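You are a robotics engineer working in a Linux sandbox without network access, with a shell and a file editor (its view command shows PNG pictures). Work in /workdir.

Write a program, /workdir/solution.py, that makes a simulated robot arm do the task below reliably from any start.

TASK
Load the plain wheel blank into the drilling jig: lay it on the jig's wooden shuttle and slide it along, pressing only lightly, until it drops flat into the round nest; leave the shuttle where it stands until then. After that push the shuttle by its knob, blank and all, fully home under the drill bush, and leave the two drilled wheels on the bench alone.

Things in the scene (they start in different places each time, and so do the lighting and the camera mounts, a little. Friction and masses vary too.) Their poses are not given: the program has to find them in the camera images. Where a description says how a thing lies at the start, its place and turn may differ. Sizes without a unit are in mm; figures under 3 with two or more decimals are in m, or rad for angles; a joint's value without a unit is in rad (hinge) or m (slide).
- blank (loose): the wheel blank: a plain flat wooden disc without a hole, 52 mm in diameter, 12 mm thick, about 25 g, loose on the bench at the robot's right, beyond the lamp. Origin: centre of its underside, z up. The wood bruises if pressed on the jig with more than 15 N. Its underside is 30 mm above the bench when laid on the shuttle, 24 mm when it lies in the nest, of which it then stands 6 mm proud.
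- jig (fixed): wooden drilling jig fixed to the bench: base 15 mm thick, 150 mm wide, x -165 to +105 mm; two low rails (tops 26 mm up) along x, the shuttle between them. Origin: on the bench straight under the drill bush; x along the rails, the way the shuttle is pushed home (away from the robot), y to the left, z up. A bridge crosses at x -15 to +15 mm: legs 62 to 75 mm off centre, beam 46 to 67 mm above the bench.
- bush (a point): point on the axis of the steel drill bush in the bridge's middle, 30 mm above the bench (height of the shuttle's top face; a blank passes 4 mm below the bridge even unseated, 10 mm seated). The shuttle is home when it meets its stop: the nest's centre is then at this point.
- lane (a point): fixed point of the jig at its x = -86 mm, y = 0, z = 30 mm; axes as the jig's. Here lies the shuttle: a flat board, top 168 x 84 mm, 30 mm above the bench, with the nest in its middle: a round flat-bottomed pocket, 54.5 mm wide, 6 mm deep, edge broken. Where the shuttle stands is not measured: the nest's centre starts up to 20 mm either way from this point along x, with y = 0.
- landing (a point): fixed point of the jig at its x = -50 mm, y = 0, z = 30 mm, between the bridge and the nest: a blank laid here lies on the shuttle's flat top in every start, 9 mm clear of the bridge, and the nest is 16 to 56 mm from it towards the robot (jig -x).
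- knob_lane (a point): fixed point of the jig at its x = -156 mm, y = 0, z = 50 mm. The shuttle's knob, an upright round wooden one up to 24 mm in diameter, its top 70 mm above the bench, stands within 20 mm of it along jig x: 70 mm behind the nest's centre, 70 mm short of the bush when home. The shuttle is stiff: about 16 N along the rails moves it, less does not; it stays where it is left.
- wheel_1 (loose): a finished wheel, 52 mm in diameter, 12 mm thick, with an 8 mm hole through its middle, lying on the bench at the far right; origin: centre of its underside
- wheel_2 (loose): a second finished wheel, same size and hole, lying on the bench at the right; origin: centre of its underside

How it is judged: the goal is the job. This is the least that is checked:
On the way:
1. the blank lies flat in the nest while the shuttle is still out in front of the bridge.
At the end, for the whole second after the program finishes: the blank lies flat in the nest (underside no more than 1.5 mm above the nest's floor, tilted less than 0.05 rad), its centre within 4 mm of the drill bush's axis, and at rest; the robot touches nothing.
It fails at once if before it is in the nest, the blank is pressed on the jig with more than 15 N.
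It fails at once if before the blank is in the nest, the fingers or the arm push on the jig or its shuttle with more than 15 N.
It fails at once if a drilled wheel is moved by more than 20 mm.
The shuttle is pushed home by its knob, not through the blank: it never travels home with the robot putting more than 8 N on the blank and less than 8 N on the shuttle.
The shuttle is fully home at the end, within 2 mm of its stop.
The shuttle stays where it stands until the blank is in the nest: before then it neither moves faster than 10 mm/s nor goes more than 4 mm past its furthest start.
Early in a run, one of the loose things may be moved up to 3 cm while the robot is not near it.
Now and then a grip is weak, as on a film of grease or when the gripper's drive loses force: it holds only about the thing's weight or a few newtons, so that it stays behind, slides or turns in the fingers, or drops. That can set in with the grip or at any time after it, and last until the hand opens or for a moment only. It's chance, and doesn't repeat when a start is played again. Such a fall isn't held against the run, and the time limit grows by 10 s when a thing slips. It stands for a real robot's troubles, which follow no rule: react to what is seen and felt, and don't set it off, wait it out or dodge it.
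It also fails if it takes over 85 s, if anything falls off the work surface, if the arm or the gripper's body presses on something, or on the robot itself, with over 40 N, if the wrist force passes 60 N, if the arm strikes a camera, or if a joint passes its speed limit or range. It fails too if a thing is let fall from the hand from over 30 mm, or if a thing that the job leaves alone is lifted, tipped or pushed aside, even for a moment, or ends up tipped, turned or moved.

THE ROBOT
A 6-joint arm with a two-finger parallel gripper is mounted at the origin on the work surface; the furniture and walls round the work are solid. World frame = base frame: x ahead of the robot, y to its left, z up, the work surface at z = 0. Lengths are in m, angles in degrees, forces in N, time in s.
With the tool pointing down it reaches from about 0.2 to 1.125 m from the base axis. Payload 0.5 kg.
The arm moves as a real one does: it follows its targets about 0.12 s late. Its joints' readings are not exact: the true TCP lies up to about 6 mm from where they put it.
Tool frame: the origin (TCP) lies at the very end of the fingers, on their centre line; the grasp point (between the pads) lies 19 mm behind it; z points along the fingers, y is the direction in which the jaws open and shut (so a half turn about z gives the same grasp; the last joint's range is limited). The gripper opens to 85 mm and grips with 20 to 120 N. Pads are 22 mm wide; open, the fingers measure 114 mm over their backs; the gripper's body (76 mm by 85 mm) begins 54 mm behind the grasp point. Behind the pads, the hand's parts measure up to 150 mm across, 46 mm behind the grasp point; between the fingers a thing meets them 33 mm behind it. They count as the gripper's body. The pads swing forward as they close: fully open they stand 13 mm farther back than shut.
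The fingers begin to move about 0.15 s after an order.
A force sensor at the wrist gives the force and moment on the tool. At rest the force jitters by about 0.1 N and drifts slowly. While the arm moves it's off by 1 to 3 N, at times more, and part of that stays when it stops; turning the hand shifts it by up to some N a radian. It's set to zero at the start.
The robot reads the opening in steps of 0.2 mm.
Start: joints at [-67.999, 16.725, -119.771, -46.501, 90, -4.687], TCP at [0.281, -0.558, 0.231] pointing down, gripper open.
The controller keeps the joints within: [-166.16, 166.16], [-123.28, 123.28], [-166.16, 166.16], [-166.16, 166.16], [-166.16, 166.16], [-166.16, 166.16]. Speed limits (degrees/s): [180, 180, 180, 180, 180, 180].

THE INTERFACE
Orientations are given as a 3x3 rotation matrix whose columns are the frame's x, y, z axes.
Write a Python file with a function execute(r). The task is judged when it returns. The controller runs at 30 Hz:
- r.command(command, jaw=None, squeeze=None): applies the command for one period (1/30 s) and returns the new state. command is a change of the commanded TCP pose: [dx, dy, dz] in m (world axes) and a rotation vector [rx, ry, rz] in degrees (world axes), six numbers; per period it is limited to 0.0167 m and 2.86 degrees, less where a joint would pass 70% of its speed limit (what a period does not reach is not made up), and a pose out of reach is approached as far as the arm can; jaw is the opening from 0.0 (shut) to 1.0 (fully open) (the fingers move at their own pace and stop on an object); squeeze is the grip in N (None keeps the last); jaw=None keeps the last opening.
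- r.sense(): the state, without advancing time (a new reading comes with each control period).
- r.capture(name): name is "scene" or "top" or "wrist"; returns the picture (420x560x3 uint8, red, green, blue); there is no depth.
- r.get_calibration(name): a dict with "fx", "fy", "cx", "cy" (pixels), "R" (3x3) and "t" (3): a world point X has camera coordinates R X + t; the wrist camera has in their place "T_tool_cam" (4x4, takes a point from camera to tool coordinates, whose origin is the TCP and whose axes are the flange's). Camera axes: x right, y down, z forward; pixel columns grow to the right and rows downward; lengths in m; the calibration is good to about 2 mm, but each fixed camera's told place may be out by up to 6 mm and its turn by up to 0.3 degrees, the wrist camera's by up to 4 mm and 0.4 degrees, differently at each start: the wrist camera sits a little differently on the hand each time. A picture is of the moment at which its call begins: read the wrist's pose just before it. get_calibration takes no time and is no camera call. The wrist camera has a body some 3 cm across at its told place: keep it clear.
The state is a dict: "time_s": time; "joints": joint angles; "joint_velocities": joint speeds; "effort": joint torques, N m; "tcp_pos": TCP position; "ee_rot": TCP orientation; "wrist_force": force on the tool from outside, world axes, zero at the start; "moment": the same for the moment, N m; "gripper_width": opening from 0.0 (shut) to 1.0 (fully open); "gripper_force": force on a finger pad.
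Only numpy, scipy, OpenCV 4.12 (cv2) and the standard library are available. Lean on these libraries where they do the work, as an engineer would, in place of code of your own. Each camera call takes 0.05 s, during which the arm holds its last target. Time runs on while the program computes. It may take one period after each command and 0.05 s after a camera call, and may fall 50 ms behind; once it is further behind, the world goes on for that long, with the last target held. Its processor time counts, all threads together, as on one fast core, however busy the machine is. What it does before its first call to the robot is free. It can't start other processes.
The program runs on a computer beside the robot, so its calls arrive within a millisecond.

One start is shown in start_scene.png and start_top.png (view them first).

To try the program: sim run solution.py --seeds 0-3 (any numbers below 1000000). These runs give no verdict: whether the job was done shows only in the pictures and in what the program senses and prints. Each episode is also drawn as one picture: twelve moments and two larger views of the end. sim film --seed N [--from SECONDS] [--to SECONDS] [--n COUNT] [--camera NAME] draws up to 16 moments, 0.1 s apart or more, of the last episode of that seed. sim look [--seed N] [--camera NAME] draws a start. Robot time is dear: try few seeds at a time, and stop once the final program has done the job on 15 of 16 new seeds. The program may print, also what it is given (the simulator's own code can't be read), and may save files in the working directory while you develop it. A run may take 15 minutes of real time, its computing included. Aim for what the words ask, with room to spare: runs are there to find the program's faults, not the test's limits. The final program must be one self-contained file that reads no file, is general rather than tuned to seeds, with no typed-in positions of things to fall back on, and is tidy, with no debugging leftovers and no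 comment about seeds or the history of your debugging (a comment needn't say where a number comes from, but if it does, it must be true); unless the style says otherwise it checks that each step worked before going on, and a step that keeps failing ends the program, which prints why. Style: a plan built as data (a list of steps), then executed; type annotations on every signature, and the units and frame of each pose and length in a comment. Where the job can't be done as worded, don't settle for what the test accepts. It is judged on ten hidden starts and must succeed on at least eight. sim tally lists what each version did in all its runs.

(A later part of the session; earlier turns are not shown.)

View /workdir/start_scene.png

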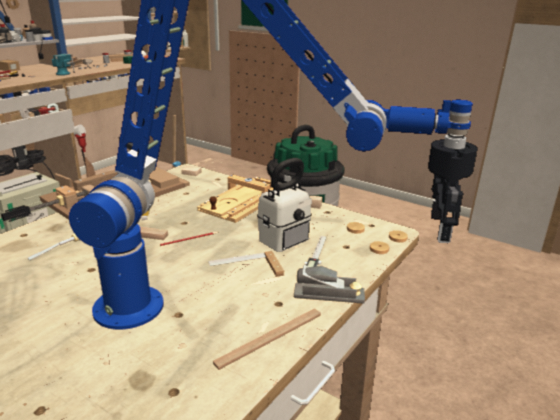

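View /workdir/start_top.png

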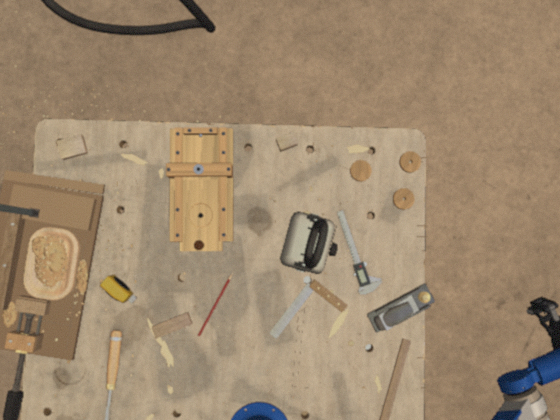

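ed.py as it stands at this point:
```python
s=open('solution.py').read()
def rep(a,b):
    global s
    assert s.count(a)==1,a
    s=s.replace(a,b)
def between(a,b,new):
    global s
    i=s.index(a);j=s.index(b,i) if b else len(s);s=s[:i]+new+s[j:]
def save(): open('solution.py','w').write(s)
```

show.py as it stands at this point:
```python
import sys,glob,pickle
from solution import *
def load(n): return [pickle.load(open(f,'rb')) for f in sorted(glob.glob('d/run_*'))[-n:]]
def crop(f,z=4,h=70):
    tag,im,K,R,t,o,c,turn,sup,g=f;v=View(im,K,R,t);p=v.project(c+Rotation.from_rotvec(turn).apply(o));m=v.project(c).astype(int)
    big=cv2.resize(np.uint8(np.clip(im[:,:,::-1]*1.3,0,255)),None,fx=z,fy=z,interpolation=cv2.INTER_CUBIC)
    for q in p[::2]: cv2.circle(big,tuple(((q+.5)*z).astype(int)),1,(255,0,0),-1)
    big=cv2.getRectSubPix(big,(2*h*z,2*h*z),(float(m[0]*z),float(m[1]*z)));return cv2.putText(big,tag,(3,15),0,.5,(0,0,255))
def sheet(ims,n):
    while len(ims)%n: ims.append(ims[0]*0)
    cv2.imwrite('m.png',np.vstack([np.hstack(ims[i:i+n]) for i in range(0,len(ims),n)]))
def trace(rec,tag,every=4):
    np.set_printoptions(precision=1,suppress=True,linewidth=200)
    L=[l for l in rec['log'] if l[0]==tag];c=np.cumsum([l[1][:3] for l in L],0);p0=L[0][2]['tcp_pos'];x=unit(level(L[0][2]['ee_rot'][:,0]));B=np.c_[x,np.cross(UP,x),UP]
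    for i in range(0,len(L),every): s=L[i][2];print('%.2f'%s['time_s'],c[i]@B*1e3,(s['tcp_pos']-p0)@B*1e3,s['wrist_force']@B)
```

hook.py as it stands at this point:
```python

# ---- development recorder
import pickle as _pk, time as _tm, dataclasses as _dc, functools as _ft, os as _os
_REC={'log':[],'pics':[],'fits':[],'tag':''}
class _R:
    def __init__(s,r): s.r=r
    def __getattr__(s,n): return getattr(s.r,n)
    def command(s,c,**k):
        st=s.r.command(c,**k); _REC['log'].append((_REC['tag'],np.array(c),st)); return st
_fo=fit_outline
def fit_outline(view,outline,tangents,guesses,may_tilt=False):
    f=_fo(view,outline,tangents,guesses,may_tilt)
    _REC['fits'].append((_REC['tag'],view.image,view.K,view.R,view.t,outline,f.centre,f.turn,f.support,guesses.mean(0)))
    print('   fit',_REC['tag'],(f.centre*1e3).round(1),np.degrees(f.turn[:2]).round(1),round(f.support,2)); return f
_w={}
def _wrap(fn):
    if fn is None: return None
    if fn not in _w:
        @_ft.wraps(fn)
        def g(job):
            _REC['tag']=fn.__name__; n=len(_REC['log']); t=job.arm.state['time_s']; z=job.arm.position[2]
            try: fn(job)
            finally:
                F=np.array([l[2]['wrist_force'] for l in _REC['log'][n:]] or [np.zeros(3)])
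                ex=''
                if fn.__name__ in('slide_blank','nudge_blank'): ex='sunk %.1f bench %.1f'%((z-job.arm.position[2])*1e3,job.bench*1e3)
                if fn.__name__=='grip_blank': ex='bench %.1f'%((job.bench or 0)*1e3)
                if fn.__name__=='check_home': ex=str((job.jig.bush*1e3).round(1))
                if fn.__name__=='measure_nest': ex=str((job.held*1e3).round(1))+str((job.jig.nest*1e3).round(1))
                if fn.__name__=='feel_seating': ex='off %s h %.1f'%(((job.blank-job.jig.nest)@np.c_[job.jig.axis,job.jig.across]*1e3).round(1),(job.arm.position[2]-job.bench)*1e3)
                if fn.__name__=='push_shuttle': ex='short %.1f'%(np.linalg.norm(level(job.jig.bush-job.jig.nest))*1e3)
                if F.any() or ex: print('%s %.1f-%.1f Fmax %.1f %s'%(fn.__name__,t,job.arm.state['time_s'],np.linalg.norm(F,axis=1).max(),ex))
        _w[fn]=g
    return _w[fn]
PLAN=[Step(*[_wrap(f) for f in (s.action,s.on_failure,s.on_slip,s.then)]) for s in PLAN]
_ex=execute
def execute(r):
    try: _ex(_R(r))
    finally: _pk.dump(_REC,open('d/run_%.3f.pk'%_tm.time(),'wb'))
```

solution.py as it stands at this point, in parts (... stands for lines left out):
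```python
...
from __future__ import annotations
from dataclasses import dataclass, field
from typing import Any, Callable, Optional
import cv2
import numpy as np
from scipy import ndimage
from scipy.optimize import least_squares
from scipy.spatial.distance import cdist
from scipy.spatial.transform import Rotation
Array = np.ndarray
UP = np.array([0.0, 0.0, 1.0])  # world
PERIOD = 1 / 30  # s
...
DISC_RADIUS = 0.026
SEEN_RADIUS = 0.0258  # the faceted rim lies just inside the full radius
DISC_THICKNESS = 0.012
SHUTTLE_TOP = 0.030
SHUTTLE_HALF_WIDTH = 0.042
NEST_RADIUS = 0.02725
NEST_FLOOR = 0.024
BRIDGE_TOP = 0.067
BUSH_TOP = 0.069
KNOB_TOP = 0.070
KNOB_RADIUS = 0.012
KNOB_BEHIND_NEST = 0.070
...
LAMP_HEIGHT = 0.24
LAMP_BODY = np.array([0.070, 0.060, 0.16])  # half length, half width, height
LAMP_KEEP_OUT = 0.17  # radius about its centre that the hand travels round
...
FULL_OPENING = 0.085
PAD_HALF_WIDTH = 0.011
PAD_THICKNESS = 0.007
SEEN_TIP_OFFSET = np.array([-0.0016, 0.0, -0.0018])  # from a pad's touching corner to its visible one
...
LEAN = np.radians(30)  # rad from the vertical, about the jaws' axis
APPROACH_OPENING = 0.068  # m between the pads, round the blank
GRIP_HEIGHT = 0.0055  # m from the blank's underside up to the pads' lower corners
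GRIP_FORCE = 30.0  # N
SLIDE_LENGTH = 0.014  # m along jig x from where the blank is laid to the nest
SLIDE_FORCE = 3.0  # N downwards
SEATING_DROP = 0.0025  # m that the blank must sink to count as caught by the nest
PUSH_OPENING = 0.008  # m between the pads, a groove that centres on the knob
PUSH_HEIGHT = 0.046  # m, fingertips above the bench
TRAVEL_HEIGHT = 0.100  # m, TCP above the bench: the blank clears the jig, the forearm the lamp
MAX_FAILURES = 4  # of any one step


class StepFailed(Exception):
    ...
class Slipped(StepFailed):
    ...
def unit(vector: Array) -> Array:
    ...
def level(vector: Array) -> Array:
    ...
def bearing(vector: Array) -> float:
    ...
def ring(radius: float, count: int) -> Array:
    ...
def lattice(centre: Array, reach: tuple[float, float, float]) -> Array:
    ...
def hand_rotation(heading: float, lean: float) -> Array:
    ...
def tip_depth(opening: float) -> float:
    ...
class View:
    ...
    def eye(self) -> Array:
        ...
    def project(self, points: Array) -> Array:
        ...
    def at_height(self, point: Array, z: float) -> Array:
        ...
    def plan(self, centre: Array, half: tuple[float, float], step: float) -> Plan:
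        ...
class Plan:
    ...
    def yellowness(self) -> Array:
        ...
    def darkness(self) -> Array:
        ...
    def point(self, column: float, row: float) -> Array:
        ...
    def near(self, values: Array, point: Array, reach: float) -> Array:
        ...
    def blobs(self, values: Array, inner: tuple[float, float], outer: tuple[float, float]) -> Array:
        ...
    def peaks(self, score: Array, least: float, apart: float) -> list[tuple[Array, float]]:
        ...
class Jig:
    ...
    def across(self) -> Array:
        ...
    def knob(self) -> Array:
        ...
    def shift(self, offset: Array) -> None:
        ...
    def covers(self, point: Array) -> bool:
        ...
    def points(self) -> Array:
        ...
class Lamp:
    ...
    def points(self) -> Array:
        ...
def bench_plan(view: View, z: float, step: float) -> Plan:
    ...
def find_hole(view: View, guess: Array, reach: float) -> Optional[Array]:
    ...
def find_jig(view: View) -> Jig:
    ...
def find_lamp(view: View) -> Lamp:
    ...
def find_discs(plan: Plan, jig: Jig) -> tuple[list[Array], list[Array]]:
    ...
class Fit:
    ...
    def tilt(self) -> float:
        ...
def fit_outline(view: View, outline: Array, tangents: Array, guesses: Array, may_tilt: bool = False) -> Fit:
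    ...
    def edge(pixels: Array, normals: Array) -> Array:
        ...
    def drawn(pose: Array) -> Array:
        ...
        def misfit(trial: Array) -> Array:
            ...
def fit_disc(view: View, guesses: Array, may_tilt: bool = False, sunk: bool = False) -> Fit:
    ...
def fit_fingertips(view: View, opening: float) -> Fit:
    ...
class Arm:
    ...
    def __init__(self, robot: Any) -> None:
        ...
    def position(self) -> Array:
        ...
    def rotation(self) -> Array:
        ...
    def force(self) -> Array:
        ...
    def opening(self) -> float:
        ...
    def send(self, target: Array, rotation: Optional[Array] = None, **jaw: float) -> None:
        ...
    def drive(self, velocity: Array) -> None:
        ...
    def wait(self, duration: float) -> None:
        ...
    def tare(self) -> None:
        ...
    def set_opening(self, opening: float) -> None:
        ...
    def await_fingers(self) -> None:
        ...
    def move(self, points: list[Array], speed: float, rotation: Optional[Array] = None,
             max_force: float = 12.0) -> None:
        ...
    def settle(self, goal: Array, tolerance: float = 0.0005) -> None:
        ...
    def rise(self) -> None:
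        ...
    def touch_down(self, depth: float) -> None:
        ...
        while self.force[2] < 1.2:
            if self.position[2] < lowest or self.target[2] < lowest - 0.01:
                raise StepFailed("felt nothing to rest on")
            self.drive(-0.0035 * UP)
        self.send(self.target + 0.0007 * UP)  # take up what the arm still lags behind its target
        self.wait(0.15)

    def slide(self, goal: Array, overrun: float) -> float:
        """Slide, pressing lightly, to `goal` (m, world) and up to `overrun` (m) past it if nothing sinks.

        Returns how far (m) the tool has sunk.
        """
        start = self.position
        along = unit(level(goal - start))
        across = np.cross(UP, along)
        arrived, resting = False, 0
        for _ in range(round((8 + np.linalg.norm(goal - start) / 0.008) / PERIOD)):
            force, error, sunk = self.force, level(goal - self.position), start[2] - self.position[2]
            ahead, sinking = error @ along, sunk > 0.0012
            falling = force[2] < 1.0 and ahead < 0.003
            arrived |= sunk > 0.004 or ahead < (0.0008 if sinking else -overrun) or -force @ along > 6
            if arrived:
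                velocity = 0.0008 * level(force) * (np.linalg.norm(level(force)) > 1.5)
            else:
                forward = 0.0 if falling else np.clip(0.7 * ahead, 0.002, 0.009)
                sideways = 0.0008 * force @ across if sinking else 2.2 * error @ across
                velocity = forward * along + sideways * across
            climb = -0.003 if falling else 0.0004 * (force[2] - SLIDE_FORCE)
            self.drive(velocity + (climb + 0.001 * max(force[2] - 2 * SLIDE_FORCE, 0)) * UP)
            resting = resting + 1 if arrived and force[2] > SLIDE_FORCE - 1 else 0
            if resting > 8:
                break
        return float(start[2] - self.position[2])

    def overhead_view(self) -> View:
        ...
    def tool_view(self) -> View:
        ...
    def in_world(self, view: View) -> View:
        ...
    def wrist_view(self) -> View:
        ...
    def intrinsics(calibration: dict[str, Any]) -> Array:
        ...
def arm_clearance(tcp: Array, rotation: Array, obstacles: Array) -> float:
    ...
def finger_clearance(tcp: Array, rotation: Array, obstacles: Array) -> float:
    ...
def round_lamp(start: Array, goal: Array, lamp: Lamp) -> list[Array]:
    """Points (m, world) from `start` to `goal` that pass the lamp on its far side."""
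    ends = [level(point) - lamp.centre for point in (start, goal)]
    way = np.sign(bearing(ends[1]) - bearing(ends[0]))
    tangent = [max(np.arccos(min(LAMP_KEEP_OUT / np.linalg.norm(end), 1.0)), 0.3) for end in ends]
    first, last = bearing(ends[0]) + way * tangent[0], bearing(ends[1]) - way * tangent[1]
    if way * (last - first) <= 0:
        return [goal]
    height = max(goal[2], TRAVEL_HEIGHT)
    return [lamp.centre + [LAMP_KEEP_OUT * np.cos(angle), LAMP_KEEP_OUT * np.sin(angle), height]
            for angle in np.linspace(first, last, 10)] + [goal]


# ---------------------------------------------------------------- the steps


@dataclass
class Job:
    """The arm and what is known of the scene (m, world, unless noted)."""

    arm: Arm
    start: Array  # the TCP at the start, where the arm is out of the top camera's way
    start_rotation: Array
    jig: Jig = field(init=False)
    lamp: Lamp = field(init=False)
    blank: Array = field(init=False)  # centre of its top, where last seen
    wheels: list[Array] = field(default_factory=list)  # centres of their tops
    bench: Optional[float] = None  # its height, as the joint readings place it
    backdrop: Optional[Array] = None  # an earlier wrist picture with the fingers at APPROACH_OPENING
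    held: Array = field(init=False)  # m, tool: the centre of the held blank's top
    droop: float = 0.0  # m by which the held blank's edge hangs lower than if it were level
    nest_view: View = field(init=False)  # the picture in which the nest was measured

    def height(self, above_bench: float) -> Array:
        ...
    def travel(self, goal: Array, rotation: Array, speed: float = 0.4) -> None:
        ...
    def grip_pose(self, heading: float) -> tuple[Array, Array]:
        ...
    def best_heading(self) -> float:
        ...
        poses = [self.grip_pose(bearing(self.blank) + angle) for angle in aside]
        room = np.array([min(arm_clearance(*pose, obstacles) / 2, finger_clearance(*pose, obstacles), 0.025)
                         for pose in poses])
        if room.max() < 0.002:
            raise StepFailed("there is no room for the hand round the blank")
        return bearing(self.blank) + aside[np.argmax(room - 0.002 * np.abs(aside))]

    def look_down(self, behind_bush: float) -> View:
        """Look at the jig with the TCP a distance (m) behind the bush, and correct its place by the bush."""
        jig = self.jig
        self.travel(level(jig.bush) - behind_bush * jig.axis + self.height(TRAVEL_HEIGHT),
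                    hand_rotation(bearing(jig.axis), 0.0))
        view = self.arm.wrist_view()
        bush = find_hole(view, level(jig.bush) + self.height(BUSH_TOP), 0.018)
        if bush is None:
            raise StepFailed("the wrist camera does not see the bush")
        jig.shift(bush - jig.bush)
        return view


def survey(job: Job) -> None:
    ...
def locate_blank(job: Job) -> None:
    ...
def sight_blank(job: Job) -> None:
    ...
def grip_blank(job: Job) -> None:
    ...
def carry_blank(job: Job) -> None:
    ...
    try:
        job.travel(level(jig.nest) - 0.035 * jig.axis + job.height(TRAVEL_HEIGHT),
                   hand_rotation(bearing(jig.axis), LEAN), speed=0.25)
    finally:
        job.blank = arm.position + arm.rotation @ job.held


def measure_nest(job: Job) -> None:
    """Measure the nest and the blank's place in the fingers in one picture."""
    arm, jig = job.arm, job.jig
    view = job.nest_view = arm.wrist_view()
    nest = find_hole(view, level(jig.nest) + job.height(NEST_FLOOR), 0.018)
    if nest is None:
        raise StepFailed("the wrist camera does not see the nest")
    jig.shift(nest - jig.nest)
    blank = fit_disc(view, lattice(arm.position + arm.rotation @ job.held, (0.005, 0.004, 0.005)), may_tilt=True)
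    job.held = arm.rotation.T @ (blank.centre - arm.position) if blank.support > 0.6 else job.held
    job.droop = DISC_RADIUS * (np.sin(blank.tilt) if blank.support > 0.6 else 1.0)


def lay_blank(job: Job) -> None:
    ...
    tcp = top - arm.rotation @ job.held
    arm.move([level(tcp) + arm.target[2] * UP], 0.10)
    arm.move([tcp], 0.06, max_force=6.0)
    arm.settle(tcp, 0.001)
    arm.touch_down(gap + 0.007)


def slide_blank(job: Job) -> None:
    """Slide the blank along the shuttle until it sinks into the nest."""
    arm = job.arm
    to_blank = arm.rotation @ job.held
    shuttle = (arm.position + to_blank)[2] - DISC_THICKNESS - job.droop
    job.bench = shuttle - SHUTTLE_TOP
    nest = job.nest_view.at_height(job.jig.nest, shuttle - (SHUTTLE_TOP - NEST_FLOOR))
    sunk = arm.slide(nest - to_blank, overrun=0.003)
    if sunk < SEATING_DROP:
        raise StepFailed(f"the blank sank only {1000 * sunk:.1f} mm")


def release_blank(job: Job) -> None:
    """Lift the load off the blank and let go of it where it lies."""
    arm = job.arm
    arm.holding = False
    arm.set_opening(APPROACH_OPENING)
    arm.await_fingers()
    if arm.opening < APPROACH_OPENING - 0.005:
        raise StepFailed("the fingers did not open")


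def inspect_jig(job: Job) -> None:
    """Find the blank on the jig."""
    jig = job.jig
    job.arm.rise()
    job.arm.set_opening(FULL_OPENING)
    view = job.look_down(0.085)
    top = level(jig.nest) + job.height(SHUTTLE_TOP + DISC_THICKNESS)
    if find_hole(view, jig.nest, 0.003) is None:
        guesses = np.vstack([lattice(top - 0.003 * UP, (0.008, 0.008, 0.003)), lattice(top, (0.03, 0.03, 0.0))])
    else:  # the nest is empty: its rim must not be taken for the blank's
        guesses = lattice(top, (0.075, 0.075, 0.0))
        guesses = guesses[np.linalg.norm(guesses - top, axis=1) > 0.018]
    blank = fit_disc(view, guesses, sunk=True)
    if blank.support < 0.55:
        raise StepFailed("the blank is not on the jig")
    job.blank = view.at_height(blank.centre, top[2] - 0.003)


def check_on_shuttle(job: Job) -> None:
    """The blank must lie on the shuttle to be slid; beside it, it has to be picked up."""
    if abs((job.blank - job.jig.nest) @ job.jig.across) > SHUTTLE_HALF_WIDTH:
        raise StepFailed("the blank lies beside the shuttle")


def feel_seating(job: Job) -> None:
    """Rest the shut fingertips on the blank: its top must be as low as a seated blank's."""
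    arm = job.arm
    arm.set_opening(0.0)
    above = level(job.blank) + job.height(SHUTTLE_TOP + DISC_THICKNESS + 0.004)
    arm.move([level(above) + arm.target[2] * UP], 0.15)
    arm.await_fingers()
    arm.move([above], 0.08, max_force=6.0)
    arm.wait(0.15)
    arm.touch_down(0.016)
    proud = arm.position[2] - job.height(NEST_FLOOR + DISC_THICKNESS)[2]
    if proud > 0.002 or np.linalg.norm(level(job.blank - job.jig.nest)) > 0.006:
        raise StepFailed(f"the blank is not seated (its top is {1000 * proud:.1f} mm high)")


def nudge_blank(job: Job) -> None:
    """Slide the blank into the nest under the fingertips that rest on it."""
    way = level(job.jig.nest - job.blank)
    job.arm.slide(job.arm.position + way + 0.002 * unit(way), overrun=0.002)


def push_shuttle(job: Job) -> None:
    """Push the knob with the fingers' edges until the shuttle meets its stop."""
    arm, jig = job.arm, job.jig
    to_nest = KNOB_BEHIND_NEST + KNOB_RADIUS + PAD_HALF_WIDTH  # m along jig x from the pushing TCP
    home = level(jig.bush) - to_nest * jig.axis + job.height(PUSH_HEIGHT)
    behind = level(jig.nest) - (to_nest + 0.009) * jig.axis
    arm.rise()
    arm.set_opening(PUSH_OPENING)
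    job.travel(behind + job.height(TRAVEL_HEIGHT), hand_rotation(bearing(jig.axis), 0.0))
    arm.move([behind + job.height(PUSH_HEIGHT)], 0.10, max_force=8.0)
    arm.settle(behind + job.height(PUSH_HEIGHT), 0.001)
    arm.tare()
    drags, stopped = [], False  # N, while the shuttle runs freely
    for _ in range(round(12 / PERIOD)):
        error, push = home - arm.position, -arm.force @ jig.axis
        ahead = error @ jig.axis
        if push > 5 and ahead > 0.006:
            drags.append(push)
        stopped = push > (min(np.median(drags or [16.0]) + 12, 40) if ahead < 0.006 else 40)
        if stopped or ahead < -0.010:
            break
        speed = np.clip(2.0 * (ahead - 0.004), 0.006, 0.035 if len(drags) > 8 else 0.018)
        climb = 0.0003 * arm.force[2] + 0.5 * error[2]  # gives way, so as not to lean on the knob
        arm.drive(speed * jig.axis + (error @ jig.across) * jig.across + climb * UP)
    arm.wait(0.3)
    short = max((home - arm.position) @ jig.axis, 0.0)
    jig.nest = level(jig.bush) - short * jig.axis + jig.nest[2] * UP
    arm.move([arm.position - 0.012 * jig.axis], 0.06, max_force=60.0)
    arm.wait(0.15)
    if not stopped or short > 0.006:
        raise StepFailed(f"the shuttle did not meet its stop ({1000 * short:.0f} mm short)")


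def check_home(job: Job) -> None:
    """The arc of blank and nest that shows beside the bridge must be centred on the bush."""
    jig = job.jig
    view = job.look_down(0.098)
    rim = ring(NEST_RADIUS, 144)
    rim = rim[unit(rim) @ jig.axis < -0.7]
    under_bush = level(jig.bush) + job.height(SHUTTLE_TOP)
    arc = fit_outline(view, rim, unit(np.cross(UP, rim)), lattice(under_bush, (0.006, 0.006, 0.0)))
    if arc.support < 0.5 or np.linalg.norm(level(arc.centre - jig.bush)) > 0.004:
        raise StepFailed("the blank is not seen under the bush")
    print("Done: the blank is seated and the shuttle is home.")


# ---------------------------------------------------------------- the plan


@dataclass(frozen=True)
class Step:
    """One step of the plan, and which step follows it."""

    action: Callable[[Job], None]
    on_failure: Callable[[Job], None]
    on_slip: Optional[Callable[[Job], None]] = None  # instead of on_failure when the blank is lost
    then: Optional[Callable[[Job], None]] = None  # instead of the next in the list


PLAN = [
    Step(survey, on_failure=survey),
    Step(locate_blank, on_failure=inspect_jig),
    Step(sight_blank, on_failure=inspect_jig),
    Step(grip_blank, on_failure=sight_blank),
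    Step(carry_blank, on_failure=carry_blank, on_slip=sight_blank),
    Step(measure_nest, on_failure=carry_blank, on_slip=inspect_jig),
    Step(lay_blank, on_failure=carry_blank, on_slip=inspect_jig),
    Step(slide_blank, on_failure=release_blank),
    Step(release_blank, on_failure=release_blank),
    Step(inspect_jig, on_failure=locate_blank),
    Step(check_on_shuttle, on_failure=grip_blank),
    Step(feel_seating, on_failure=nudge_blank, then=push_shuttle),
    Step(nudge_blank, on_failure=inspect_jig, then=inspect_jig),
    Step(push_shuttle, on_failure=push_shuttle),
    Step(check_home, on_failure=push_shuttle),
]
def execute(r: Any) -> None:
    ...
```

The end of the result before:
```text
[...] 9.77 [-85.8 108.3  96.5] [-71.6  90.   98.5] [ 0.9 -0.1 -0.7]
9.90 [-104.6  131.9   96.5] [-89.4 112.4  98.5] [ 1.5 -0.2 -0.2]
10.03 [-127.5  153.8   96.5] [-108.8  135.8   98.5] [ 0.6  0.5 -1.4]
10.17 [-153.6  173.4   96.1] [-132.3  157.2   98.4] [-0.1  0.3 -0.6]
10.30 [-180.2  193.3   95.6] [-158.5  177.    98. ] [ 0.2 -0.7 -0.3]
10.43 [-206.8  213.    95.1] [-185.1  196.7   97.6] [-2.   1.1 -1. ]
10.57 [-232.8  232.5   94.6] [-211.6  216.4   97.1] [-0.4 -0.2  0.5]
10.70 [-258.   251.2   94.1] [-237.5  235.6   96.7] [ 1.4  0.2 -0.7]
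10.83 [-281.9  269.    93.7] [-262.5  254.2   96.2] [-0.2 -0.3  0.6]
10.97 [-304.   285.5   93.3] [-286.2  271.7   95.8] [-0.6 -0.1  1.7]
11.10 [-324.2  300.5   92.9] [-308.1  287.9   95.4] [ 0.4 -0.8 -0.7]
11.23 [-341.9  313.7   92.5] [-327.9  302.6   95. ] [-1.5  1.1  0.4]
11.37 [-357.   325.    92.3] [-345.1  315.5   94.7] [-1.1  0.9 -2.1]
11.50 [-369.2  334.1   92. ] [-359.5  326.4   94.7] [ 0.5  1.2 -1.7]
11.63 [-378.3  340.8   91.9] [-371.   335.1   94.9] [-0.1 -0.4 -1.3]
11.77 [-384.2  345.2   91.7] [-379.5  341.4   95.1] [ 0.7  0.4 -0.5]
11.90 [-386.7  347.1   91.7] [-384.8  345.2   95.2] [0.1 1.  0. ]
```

```bash
cd /workdir; python3 - <<'E'
from ed import *
rep("    nest_view: View = field(init=False)  # the picture in which the nest was measured\n","")
rep("view = job.nest_view = arm.wrist_view()","view = arm.wrist_view()")
rep("def slide(self, goal: Array, overrun: float) -> float:","def slide(self, goal: Array, overrun: float, press: float = SLIDE_FORCE) -> float:")
rep("Slide, pressing lightly, to `goal` (m, world) and up to `overrun` (m) past it if nothing sinks.","Slide under a load of `press` (N) to `goal` (m, world), and `overrun` (m) further if nothing sinks.")
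rep("0.0004 * (force[2] - SLIDE_FORCE)","0.0004 * (force[2] - press)")
rep("max(force[2] - 2 * SLIDE_FORCE, 0)","max(force[2] - 6, 0)")
rep("force[2] > SLIDE_FORCE - 1","force[2] > 2")
between("def slide_blank","def inspect_jig",'''def slide_blank(job: Job) -> None:
    """Slide the blank along the shuttle until it sinks into the nest."""
    arm = job.arm
    to_blank = arm.rotation @ job.held
    felt_bench = (arm.position + to_blank)[2] - DISC_THICKNESS - SHUTTLE_TOP
    if abs(felt_bench - job.bench) < 0.0015:  # otherwise the blank has shifted in the fingers
        job.bench = felt_bench
    job.blank, goal = job.jig.nest, job.jig.nest - to_blank
    sunk = arm.slide(goal, overrun=0.003)
    if sunk < SEATING_DROP:
        sunk += arm.slide(goal, overrun=0.0)
    if sunk < SEATING_DROP:
        raise StepFailed(f"the blank sank only {1000 * sunk:.1f} mm")


def release_blank(job: Job) -> None:
    """Let go of the blank where it lies."""
    arm = job.arm
    arm.holding = False
    arm.set_opening(APPROACH_OPENING)
    arm.await_fingers()
    if arm.opening < APPROACH_OPENING - 0.005:
        raise StepFailed("the fingers did not open")


def feel_seating(job: Job) -> None:
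    """Feel that the blank's top is as low as a seated blank's."""
    job.touch_blank()
    job.check_seated()


''')
between("def feel_seating(job: Job) -> None:\n    \"\"\"Rest","def push_shuttle",'''def nudge_blank(job: Job) -> None:
    """Slide a blank that lies loose on the shuttle into the nest, under the shut fingertips."""
    job.touch_blank()
    if job.proud() > SEATED_WITHIN:
        way = level(job.jig.nest - job.blank)
        job.arm.slide(job.arm.position + way + 0.002 * unit(way), overrun=0.002, press=NUDGE_FORCE)
    job.check_seated()


''')
rep('''    def look_down(''','''    def touch_blank(self) -> None:
        """Rest the shut fingers' lower corner lightly on the middle of the blank on the shuttle.

        The hand leans for this too: upright, the joints' friction makes the contact force jump.
        """
        arm, rotation = self.arm, hand_rotation(bearing(self.jig.axis), LEAN)
        corner = level(self.blank) + self.height(SHUTTLE_TOP + DISC_THICKNESS + 0.004)
        tcp = corner - PAD_HALF_WIDTH * rotation[:, 0]
        if np.linalg.norm(tcp - arm.target) > 0.03:
            self.travel(level(tcp) + self.height(TRAVEL_HEIGHT), rotation)
        arm.move([level(arm.target) + (tcp[2] + 0.002) * UP, tcp + 0.002 * UP], 0.08, max_force=10.0)
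        arm.set_opening(0.0)
        arm.await_fingers()
        arm.touch_down(0.016)

    def proud(self) -> float:
        """How much higher (m) than a seated blank's top the shut fingers' lower corner is."""
        corner = self.arm.position + PAD_HALF_WIDTH * self.arm.rotation[:, 0]
        return float(corner[2] - self.height(NEST_FLOOR + DISC_THICKNESS)[2])

    def check_seated(self) -> None:
        """Fail unless the fingers rest on a seated blank."""
        if abs(self.proud()) > SEATED_WITHIN:
            raise StepFailed(f"the blank is not seated (felt {1000 * self.proud():+.1f} mm from a seated one)")

    def look_down(''')
rep("PUSH_OPENING =","SEATED_WITHIN = 0.0015  # m of a seated top's height; a blank tipped on the rim is 3 mm higher\nNUDGE_FORCE = 4.0  # N downwards, sliding a loose blank under the fingertips\nPUSH_OPENING =")
rep('''def push_shuttle(job: Job) -> None:''','''def sight_bush(job: Job) -> None:
    """With the hand upright, as for the push, measure the jig's place again and see the nest filled."""
    view = job.look_down(0.085)
    if find_hole(view, job.jig.nest, 0.003) is not None:
        raise StepFailed("the nest is empty")


def push_shuttle(job: Job) -> None:''')
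rep("+ 12, 40)","+ 10, 40)")
between("    Step(inspect_jig,","    Step(push_shuttle",'''    Step(feel_seating, on_failure=inspect_jig, then=sight_bush),
    Step(inspect_jig, on_failure=locate_blank),
    Step(check_on_shuttle, on_failure=grip_blank),
    Step(nudge_blank, on_failure=inspect_jig),
    Step(sight_bush, on_failure=inspect_jig),
''')
save()
h=open('hook.py').read()
h=h.replace("if fn.__name__=='feel_seating': ex=","if fn.__name__ in('feel_seating','nudge_blank'): ex=").replace("(job.arm.position[2]-job.bench)*1e3)","job.proud()*1e3)")
open('hook.py','w').write(h)
E
cat > mis.py <<'E'

# ---- fault injection: mis-measure the nest
_lay=[s for s in PLAN if s.action.__name__=='lay_blank'][0].action.__wrapped__
_OFF=np.array(OFFSET)
_mn=measure_nest
_i=[s.action.__name__ for s in PLAN].index('measure_nest')
_fh=find_hole
def find_hole(view,guess,reach):
    p=_fh(view,guess,reach)
    return p+_OFF if _REC['tag']=='measure_nest' and p is not None else p
E
cat solution.py hook.py > dev.py && sim run dev.py --seeds 18-19 | grep -v drawn;  (cat solution.py hook.py; sed 's/OFFSET/[0,0.004,0]/' mis.py) > devm.py; sim run devm.py --seeds 6 | grep -v drawn
```

```text
seed 18: ran (40.52 s, 0.37 s of it while the program computed)
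  peaks (forces smoothed over 0.04 s; joint_speed as a share of its limit): {'wrist_N': 32.16, 'joint_speed': 0.38}
  printed:
    locate_blank 0.0-0.3 Fmax 0.1 
       fit sight_blank [639.6 -87.6  10.4] [0. 0.] 0.99
    sight_blank 0.3-3.1 Fmax 3.6 
       fit grip_blank [-1.7  0.2 -3.2] [0. 0.] 1.0
       fit grip_blank [639.5 -87.6   7.3] [0.1 0.4] 0.98
    grip_blank 3.1-9.2 Fmax 2.6 bench -4.7
    carry_blank 9.2-12.7 Fmax 2.9 
       fit measure_nest [515.1 262.3 102. ] [0.2 0.1] 0.98
    measure_nest 12.7-12.9 Fmax 0.7 [ 4.9  0.1 -7. ][538.3 248.9  19.3]
    lay_blank 12.9-16.9 Fmax 2.6 
    slide_blank 16.9-21.6 Fmax 4.1 sunk 5.9 bench -3.9
    release_blank 21.6-22.1 Fmax 4.6 
    feel_seating 22.1-27.7 Fmax 2.6 off [0. 0.] h -0.4
    sight_bush 27.7-29.6 Fmax 2.8 
    push_shuttle 29.6-38.0 Fmax 32.3 short 0.0
       fit check_home [604.1 231.8  36.1] [0. 0.] 1.0
    Done: the blank is seated and the shuttle is home.
    check_home 38.0-39.1 Fmax 1.9 [604.9 231.7  65.1]
seed 19: ran (57.33 s, 0.38 s of it while the program computed)
  peaks (forces smoothed over 0.04 s; joint_speed as a share of its limit): {'wrist_N': 32.63, 'joint_speed': 0.37}
  printed:
    locate_blank 0.0-0.3 Fmax 0.1 
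       fit sight_blank [ 609.7 -173.7    7. ] [0. 0.] 0.99
    sight_blank 0.3-3.0 Fmax 3.3 
       fit grip_blank [-0.5 -2.5 -0.6] [0. 0.] 0.97
       fit grip_blank [ 608.9 -175.8    7.3] [0.1 0.2] 1.0
    grip_blank 3.0-9.1 Fmax 3.6 bench -4.7
    carry_blank 9.1-9.4 Fmax 1.8 
    9.4 s, carry_blank: the blank slipped out of the fingers
       fit sight_blank [ 609.6 -176.4    6.4] [0. 0.] 0.98
    sight_blank 9.4-11.0 Fmax 1.9 
       fit grip_blank [ 609.2 -176.3    7.3] [0.2 0.1] 0.99
    grip_blank 11.0-16.9 Fmax 3.6 bench -4.7
    carry_blank 16.9-17.3 Fmax 0.9 
    17.3 s, carry_blank: the blank slipped out of the fingers
       fit sight_blank [ 610.2 -177.1    6.5] [0. 0.] 0.97
    sight_blank 17.3-18.9 Fmax 2.7 
       fit grip_blank [ 609.7 -177.     7.4] [0.1 0.1] 0.97
    grip_blank 18.9-24.8 Fmax 3.7 bench -4.7
    carry_blank 24.8-28.9 Fmax 2.4 
       fit measure_nest [433.1 266.5  99.6] [-0.   0.3] 0.99
    measure_nest 28.9-29.2 Fmax 0.7 [ 4.3  0.1 -6.1][456.4 251.4  19.3]
    lay_blank 29.2-33.2 Fmax 3.1 
    slide_blank 33.2-37.7 Fmax 4.2 sunk 6.0 bench -4.0
    release_blank 37.7-38.2 Fmax 4.3 
    feel_seating 38.2-43.7 Fmax 2.8 off [0. 0.] h 0.1
    sight_bush 43.7-45.6 Fmax 2.7 
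    push_shuttle 45.6-54.9 Fmax 32.8 short 0.0
       fit check_home [547.  225.4  20.3] [0. 0.] 1.0
    Done: the blank is seated and the shuttle is home.
    check_home 54.9-56.0 Fmax 1.4 [548.4 226.1  65. ]
2 run
seed 6: ran (54.76 s, 0.36 s of it while the program computed)
  peaks (forces smoothed over 0.04 s; joint_speed as a share of its limit): {'wrist_N': 34.13, 'joint_speed': 0.42}
  printed:
    locate_blank 0.0-0.3 Fmax 0.1 
       fit sight_blank [ 642.3 -273.9    9.6] [0. 0.] 0.98
    sight_blank 0.3-2.8 Fmax 3.3 
       fit grip_blank [ 0.4  0.9 -3.5] [0. 0.] 1.0
       fit grip_blank [ 642.1 -270.7    7.2] [ 0.5 -0.1] 0.98
    grip_blank 2.8-8.6 Fmax 7.4 bench -4.8
    carry_blank 8.6-12.9 Fmax 7.4 
       fit measure_nest [502.7 235.  102.8] [0.3 0.4] 0.99
    measure_nest 12.9-13.2 Fmax 1.2 [ 5.7 -0.1 -8.4][528.2 236.8  19.2]
    lay_blank 13.2-17.1 Fmax 2.5 
    slide_blank 17.1-27.0 Fmax 9.7 sunk 0.2 bench -4.0
    27.0 s, slide_blank: the blank sank only 0.2 mm
    release_blank 27.0-27.5 Fmax 7.0 
    feel_seating 27.5-31.6 Fmax 2.0 off [0. 0.] h 4.8
    31.6 s, feel_seating: the blank is not seated (felt +4.8 mm from a seated one)
       fit inspect_jig [528.6 235.5  36.1] [0. 0.] 0.94
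    inspect_jig 31.6-33.4 Fmax 2.4 
    nudge_blank 33.4-42.0 Fmax 4.9 off [-2.2  3. ] h -0.3
    sight_bush 42.0-43.9 Fmax 5.2 
    push_shuttle 43.9-52.3 Fmax 34.6 short 0.0
       fit check_home [597.1 228.   15.5] [0. 0.] 1.0
    Done: the blank is seated and the shuttle is home.
    check_home 52.3-53.4 Fmax 1.8 [596.1 227.4  65. ]
1 run
```

```bash
cd /workdir; python3 -c "
from show import *
import itertools
np.set_printoptions(precision=1,suppress=True,linewidth=200)
R=load(3)
for r in R:
  L=r['log'];print('RUN')
  for i in range(1,len(L)):
    if L[i][0]=='carry_blank' and L[i-1][0]=='grip_blank':
      print(' grip')
      for k in list(range(i-42,i,6))+list(range(i,i+14,2)):
        s=L[k][2];print('  ',L[k][0],'%.2f'%s['time_s'],s['tcp_pos']*1e3,s['wrist_force'],'w %.1f f %.1f'%(s['gripper_width']*85,s['gripper_force']))
sheet([crop(f,3,90) for r in R for f in r['fits'] if f[0] in('measure_nest','check_home')],2)
"
```

View /workdir/m.png

```text
RUN
 grip
   grip_blank 7.88 [631.6 -85.3   3.8] [-0.  -0.4  0.2] w 68.0 f 0.0
   grip_blank 8.08 [631.6 -85.3   3.8] [-0.1 -0.4  0.3] w 68.0 f 0.0
   grip_blank 8.28 [631.6 -85.3   3.8] [-0.2 -0.2  0.2] w 57.5 f 0.0
   grip_blank 8.48 [632.4 -85.5   4.2] [-0.4 -0.4  2.5] w 49.7 f 30.7
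   grip_blank 8.68 [632.4 -85.5   4.2] [-0.5 -0.   2.6] w 49.7 f 30.7
   grip_blank 8.88 [632.4 -85.6   4.2] [0.2 0.2 1.9] w 49.7 f 30.7
   grip_blank 9.08 [632.2 -86.6   4.2] [0.  0.1 2.5] w 49.7 f 30.7
   carry_blank 9.28 [632.2 -86.9   4.2] [0.2 0.2 2.3] w 49.7 f 30.7
   carry_blank 9.35 [632.2 -86.9   4.2] [0.3 0.2 1.6] w 49.7 f 30.8
   carry_blank 9.42 [631.7 -87.1   4.9] [-0.2 -0.3 -0.9] w 49.7 f 31.1
   carry_blank 9.48 [631.5 -87.1   7.4] [-0.3  0.1 -0.6] w 49.7 f 31.1
   carry_blank 9.55 [631.2 -87.   11.8] [-0.4 -0.6 -0.2] w 49.7 f 31.1
   carry_blank 9.62 [630.9 -87.   17.9] [ 0.1  0.4 -0.3] w 49.7 f 31.1
   carry_blank 9.68 [630.9 -87.   25.7] [ 0.7 -0.1 -0.4] w 49.7 f 31.1
RUN
 grip
   grip_blank 7.68 [ 601.2 -172.4    3.7] [-0.3 -0.1 -0.3] w 68.0 f 0.0
   grip_blank 7.88 [ 601.6 -172.5    3.9] [-0.2 -0.1 -0. ] w 68.0 f 0.0
   grip_blank 8.08 [ 601.7 -172.5    3.9] [-0.3 -0.2 -0.2] w 57.5 f 0.0
   grip_blank 8.28 [ 602.4 -172.8    4.3] [-0.6  0.2  3.5] w 49.8 f 30.6
   grip_blank 8.48 [ 602.2 -172.8    4.2] [-0.2  0.1 -0.3] w 51.6 f 1.2
   grip_blank 8.68 [ 602.2 -172.9    4.2] [-0.2  0.2 -0.3] w 51.6 f 0.8
   grip_blank 8.88 [ 602.  -173.8    4.2] [-0.2  0.2 -0.2] w 51.6 f 0.8
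   carry_blank 9.08 [ 601.9 -174.     4.2] [-0.2  0.3 -0.3] w 51.6 f 0.8
   carry_blank 9.15 [ 601.9 -174.     4.2] [-0.2  0.1 -0.2] w 51.6 f 0.8
   carry_blank 9.22 [ 601.5 -173.9    4.8] [-0.4  0.2 -0.5] w 51.6 f 0.7
   carry_blank 9.28 [ 601.2 -173.8    7.3] [-1.1  0.1 -0.7] w 51.6 f 0.8
   carry_blank 9.35 [ 601.  -173.7   11.8] [-0.4  0.7 -0.5] w 48.4 f 0.0
   carry_blank 9.42 [ 600.7 -173.6   17.9] [ 0.8  1.1 -0.9] w 38.3 f 0.0
   sight_blank 9.48 [ 600.9 -173.7   25.3] [0.5 0.6 0.1] w 27.7 f 0.0
 grip
   grip_blank 15.55 [ 601.6 -172.8    3.7] [ 0.2  0.3 -0. ] w 68.0 f 0.0
   grip_blank 15.75 [ 601.9 -173.     3.9] [-0. -0. -0.] w 68.0 f 0.0
   grip_blank 15.95 [ 602.  -173.     3.9] [-0.2  0.1 -0.2] w 57.5 f 0.0
   grip_blank 16.15 [ 602.7 -173.3    4.3] [-0.7  0.4  3.5] w 49.8 f 30.6
   grip_blank 16.35 [ 602.5 -173.4    4.2] [-0.3  0.2 -0.3] w 51.6 f 0.9
   grip_blank 16.55 [ 602.4 -173.8    4.2] [-0.1  0.3 -0.1] w 51.7 f 0.5
   grip_blank 16.75 [ 602.2 -174.4    4.2] [-0.1  0.1 -0.1] w 51.7 f 0.5
   carry_blank 16.95 [ 602.2 -174.6    4.3] [-0.7  0.4 -0.4] w 51.7 f 0.5
   carry_blank 17.02 [ 602.4 -174.7    5. ] [-0.3  0.1 -0.7] w 51.7 f 0.5
   carry_blank 17.08 [ 602.3 -174.7    6.2] [-0.5  0.2 -0.8] w 51.7 f 0.4
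   carry_blank 17.15 [ 602.1 -174.6    8.8] [ 0.1 -0.1 -0.7] w 51.6 f 0.4
   carry_blank 17.22 [ 601.8 -174.5   13.1] [-0.3  0.2 -0.4] w 46.4 f 0.0
   carry_blank 17.28 [ 601.3 -174.3   19. ] [ 0.  -0.6 -0.2] w 35.9 f 0.0
   sight_blank 17.35 [ 601.4 -174.4   26.1] [-0.7 -0.3 -1.6] w 25.5 f 0.0
 grip
   grip_blank 23.42 [ 602.1 -173.6    3.8] [ 0.   0.2 -0.1] w 68.0 f 0.0
   grip_blank 23.62 [ 602.4 -173.7    3.9] [ 0.   0.1 -0.2] w 68.0 f 0.0
   grip_blank 23.82 [ 602.5 -173.7    4. ] [-0.1  0.  -0.1] w 57.5 f 0.0
   grip_blank 24.02 [ 603.2 -174.     4.3] [-0.5  0.4  3.6] w 49.8 f 30.6
   grip_blank 24.22 [ 603.2 -174.     4.3] [-0.3  0.7  3.5] w 49.8 f 30.6
   grip_blank 24.42 [ 603.2 -174.     4.3] [-0.2  1.   3.3] w 49.8 f 30.6
   grip_blank 24.62 [ 602.7 -175.     4.5] [ 0.   0.3 -0.6] w 49.7 f 31.1
   carry_blank 24.82 [ 602.8 -175.5    5.1] [ 0.1  0.1 -0.5] w 49.7 f 31.1
   carry_blank 24.88 [ 602.8 -175.6    5.4] [ 0.1 -0.  -0.6] w 49.7 f 31.1
   carry_blank 24.95 [ 602.6 -175.5    6.4] [-0.2  0.2 -0.6] w 49.7 f 31.1
   carry_blank 25.02 [ 602.4 -175.4    8.9] [-0.3  0.4 -0.3] w 49.7 f 31.1
   carry_blank 25.08 [ 602.1 -175.3   13.2] [-1.2  0.5 -0.5] w 49.7 f 31.1
   carry_blank 25.15 [ 601.7 -175.2   19.1] [-0.2 -0.2 -0.7] w 49.7 f 31.1
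   carry_blank 25.22 [ 601.  -174.9   26.3] [ 1.5 -0.4 -1.6] w 49.7 f 31.1
RUN
 grip
   grip_blank 7.19 [ 637.7 -262.5    3.1] [-0.1  0.   0.2] w 68.0 f 0.0
   grip_blank 7.39 [ 637.5 -262.4    2.6] [-0.1  0.1  0.4] w 68.0 f 0.0
   grip_blank 7.59 [ 637.5 -262.4    2.6] [-0.3 -0.1  0.4] w 57.5 f 0.0
   grip_blank 7.79 [ 637.9 -262.7    2.8] [-1.1 -0.6  7.2] w 49.8 f 30.4
   grip_blank 7.99 [ 637.9 -262.7    2.9] [-1.2 -0.4  7.2] w 49.8 f 30.4
   grip_blank 8.19 [ 637.9 -262.7    2.8] [-1.2 -0.5  7.3] w 49.8 f 30.4
   grip_blank 8.39 [ 637.9 -262.7    2.9] [-1.1 -0.5  7.1] w 49.8 f 30.4
   carry_blank 8.59 [ 637.9 -262.7    2.9] [-1.1 -0.6  7.2] w 49.8 f 30.4
   carry_blank 8.66 [ 637.9 -262.7    2.8] [-1.2 -0.6  7.2] w 49.8 f 30.4
   carry_blank 8.72 [ 637.9 -262.7    2.9] [ 0.6 -1.5  6.1] w 49.8 f 30.4
   carry_blank 8.79 [ 636.8 -261.9    3.1] [ 0.1  0.2 -0.5] w 49.8 f 31.1
   carry_blank 8.86 [ 635.7 -261.1    5.7] [-0.4  0.1 -0.5] w 49.7 f 31.1
   carry_blank 8.93 [ 635.4 -261.    11.9] [-0.6  0.4 -0.5] w 49.7 f 31.1
   carry_blank 8.99 [ 635.3 -260.9   20.4] [0.5 0.4 0.2] w 49.7 f 31.1
```

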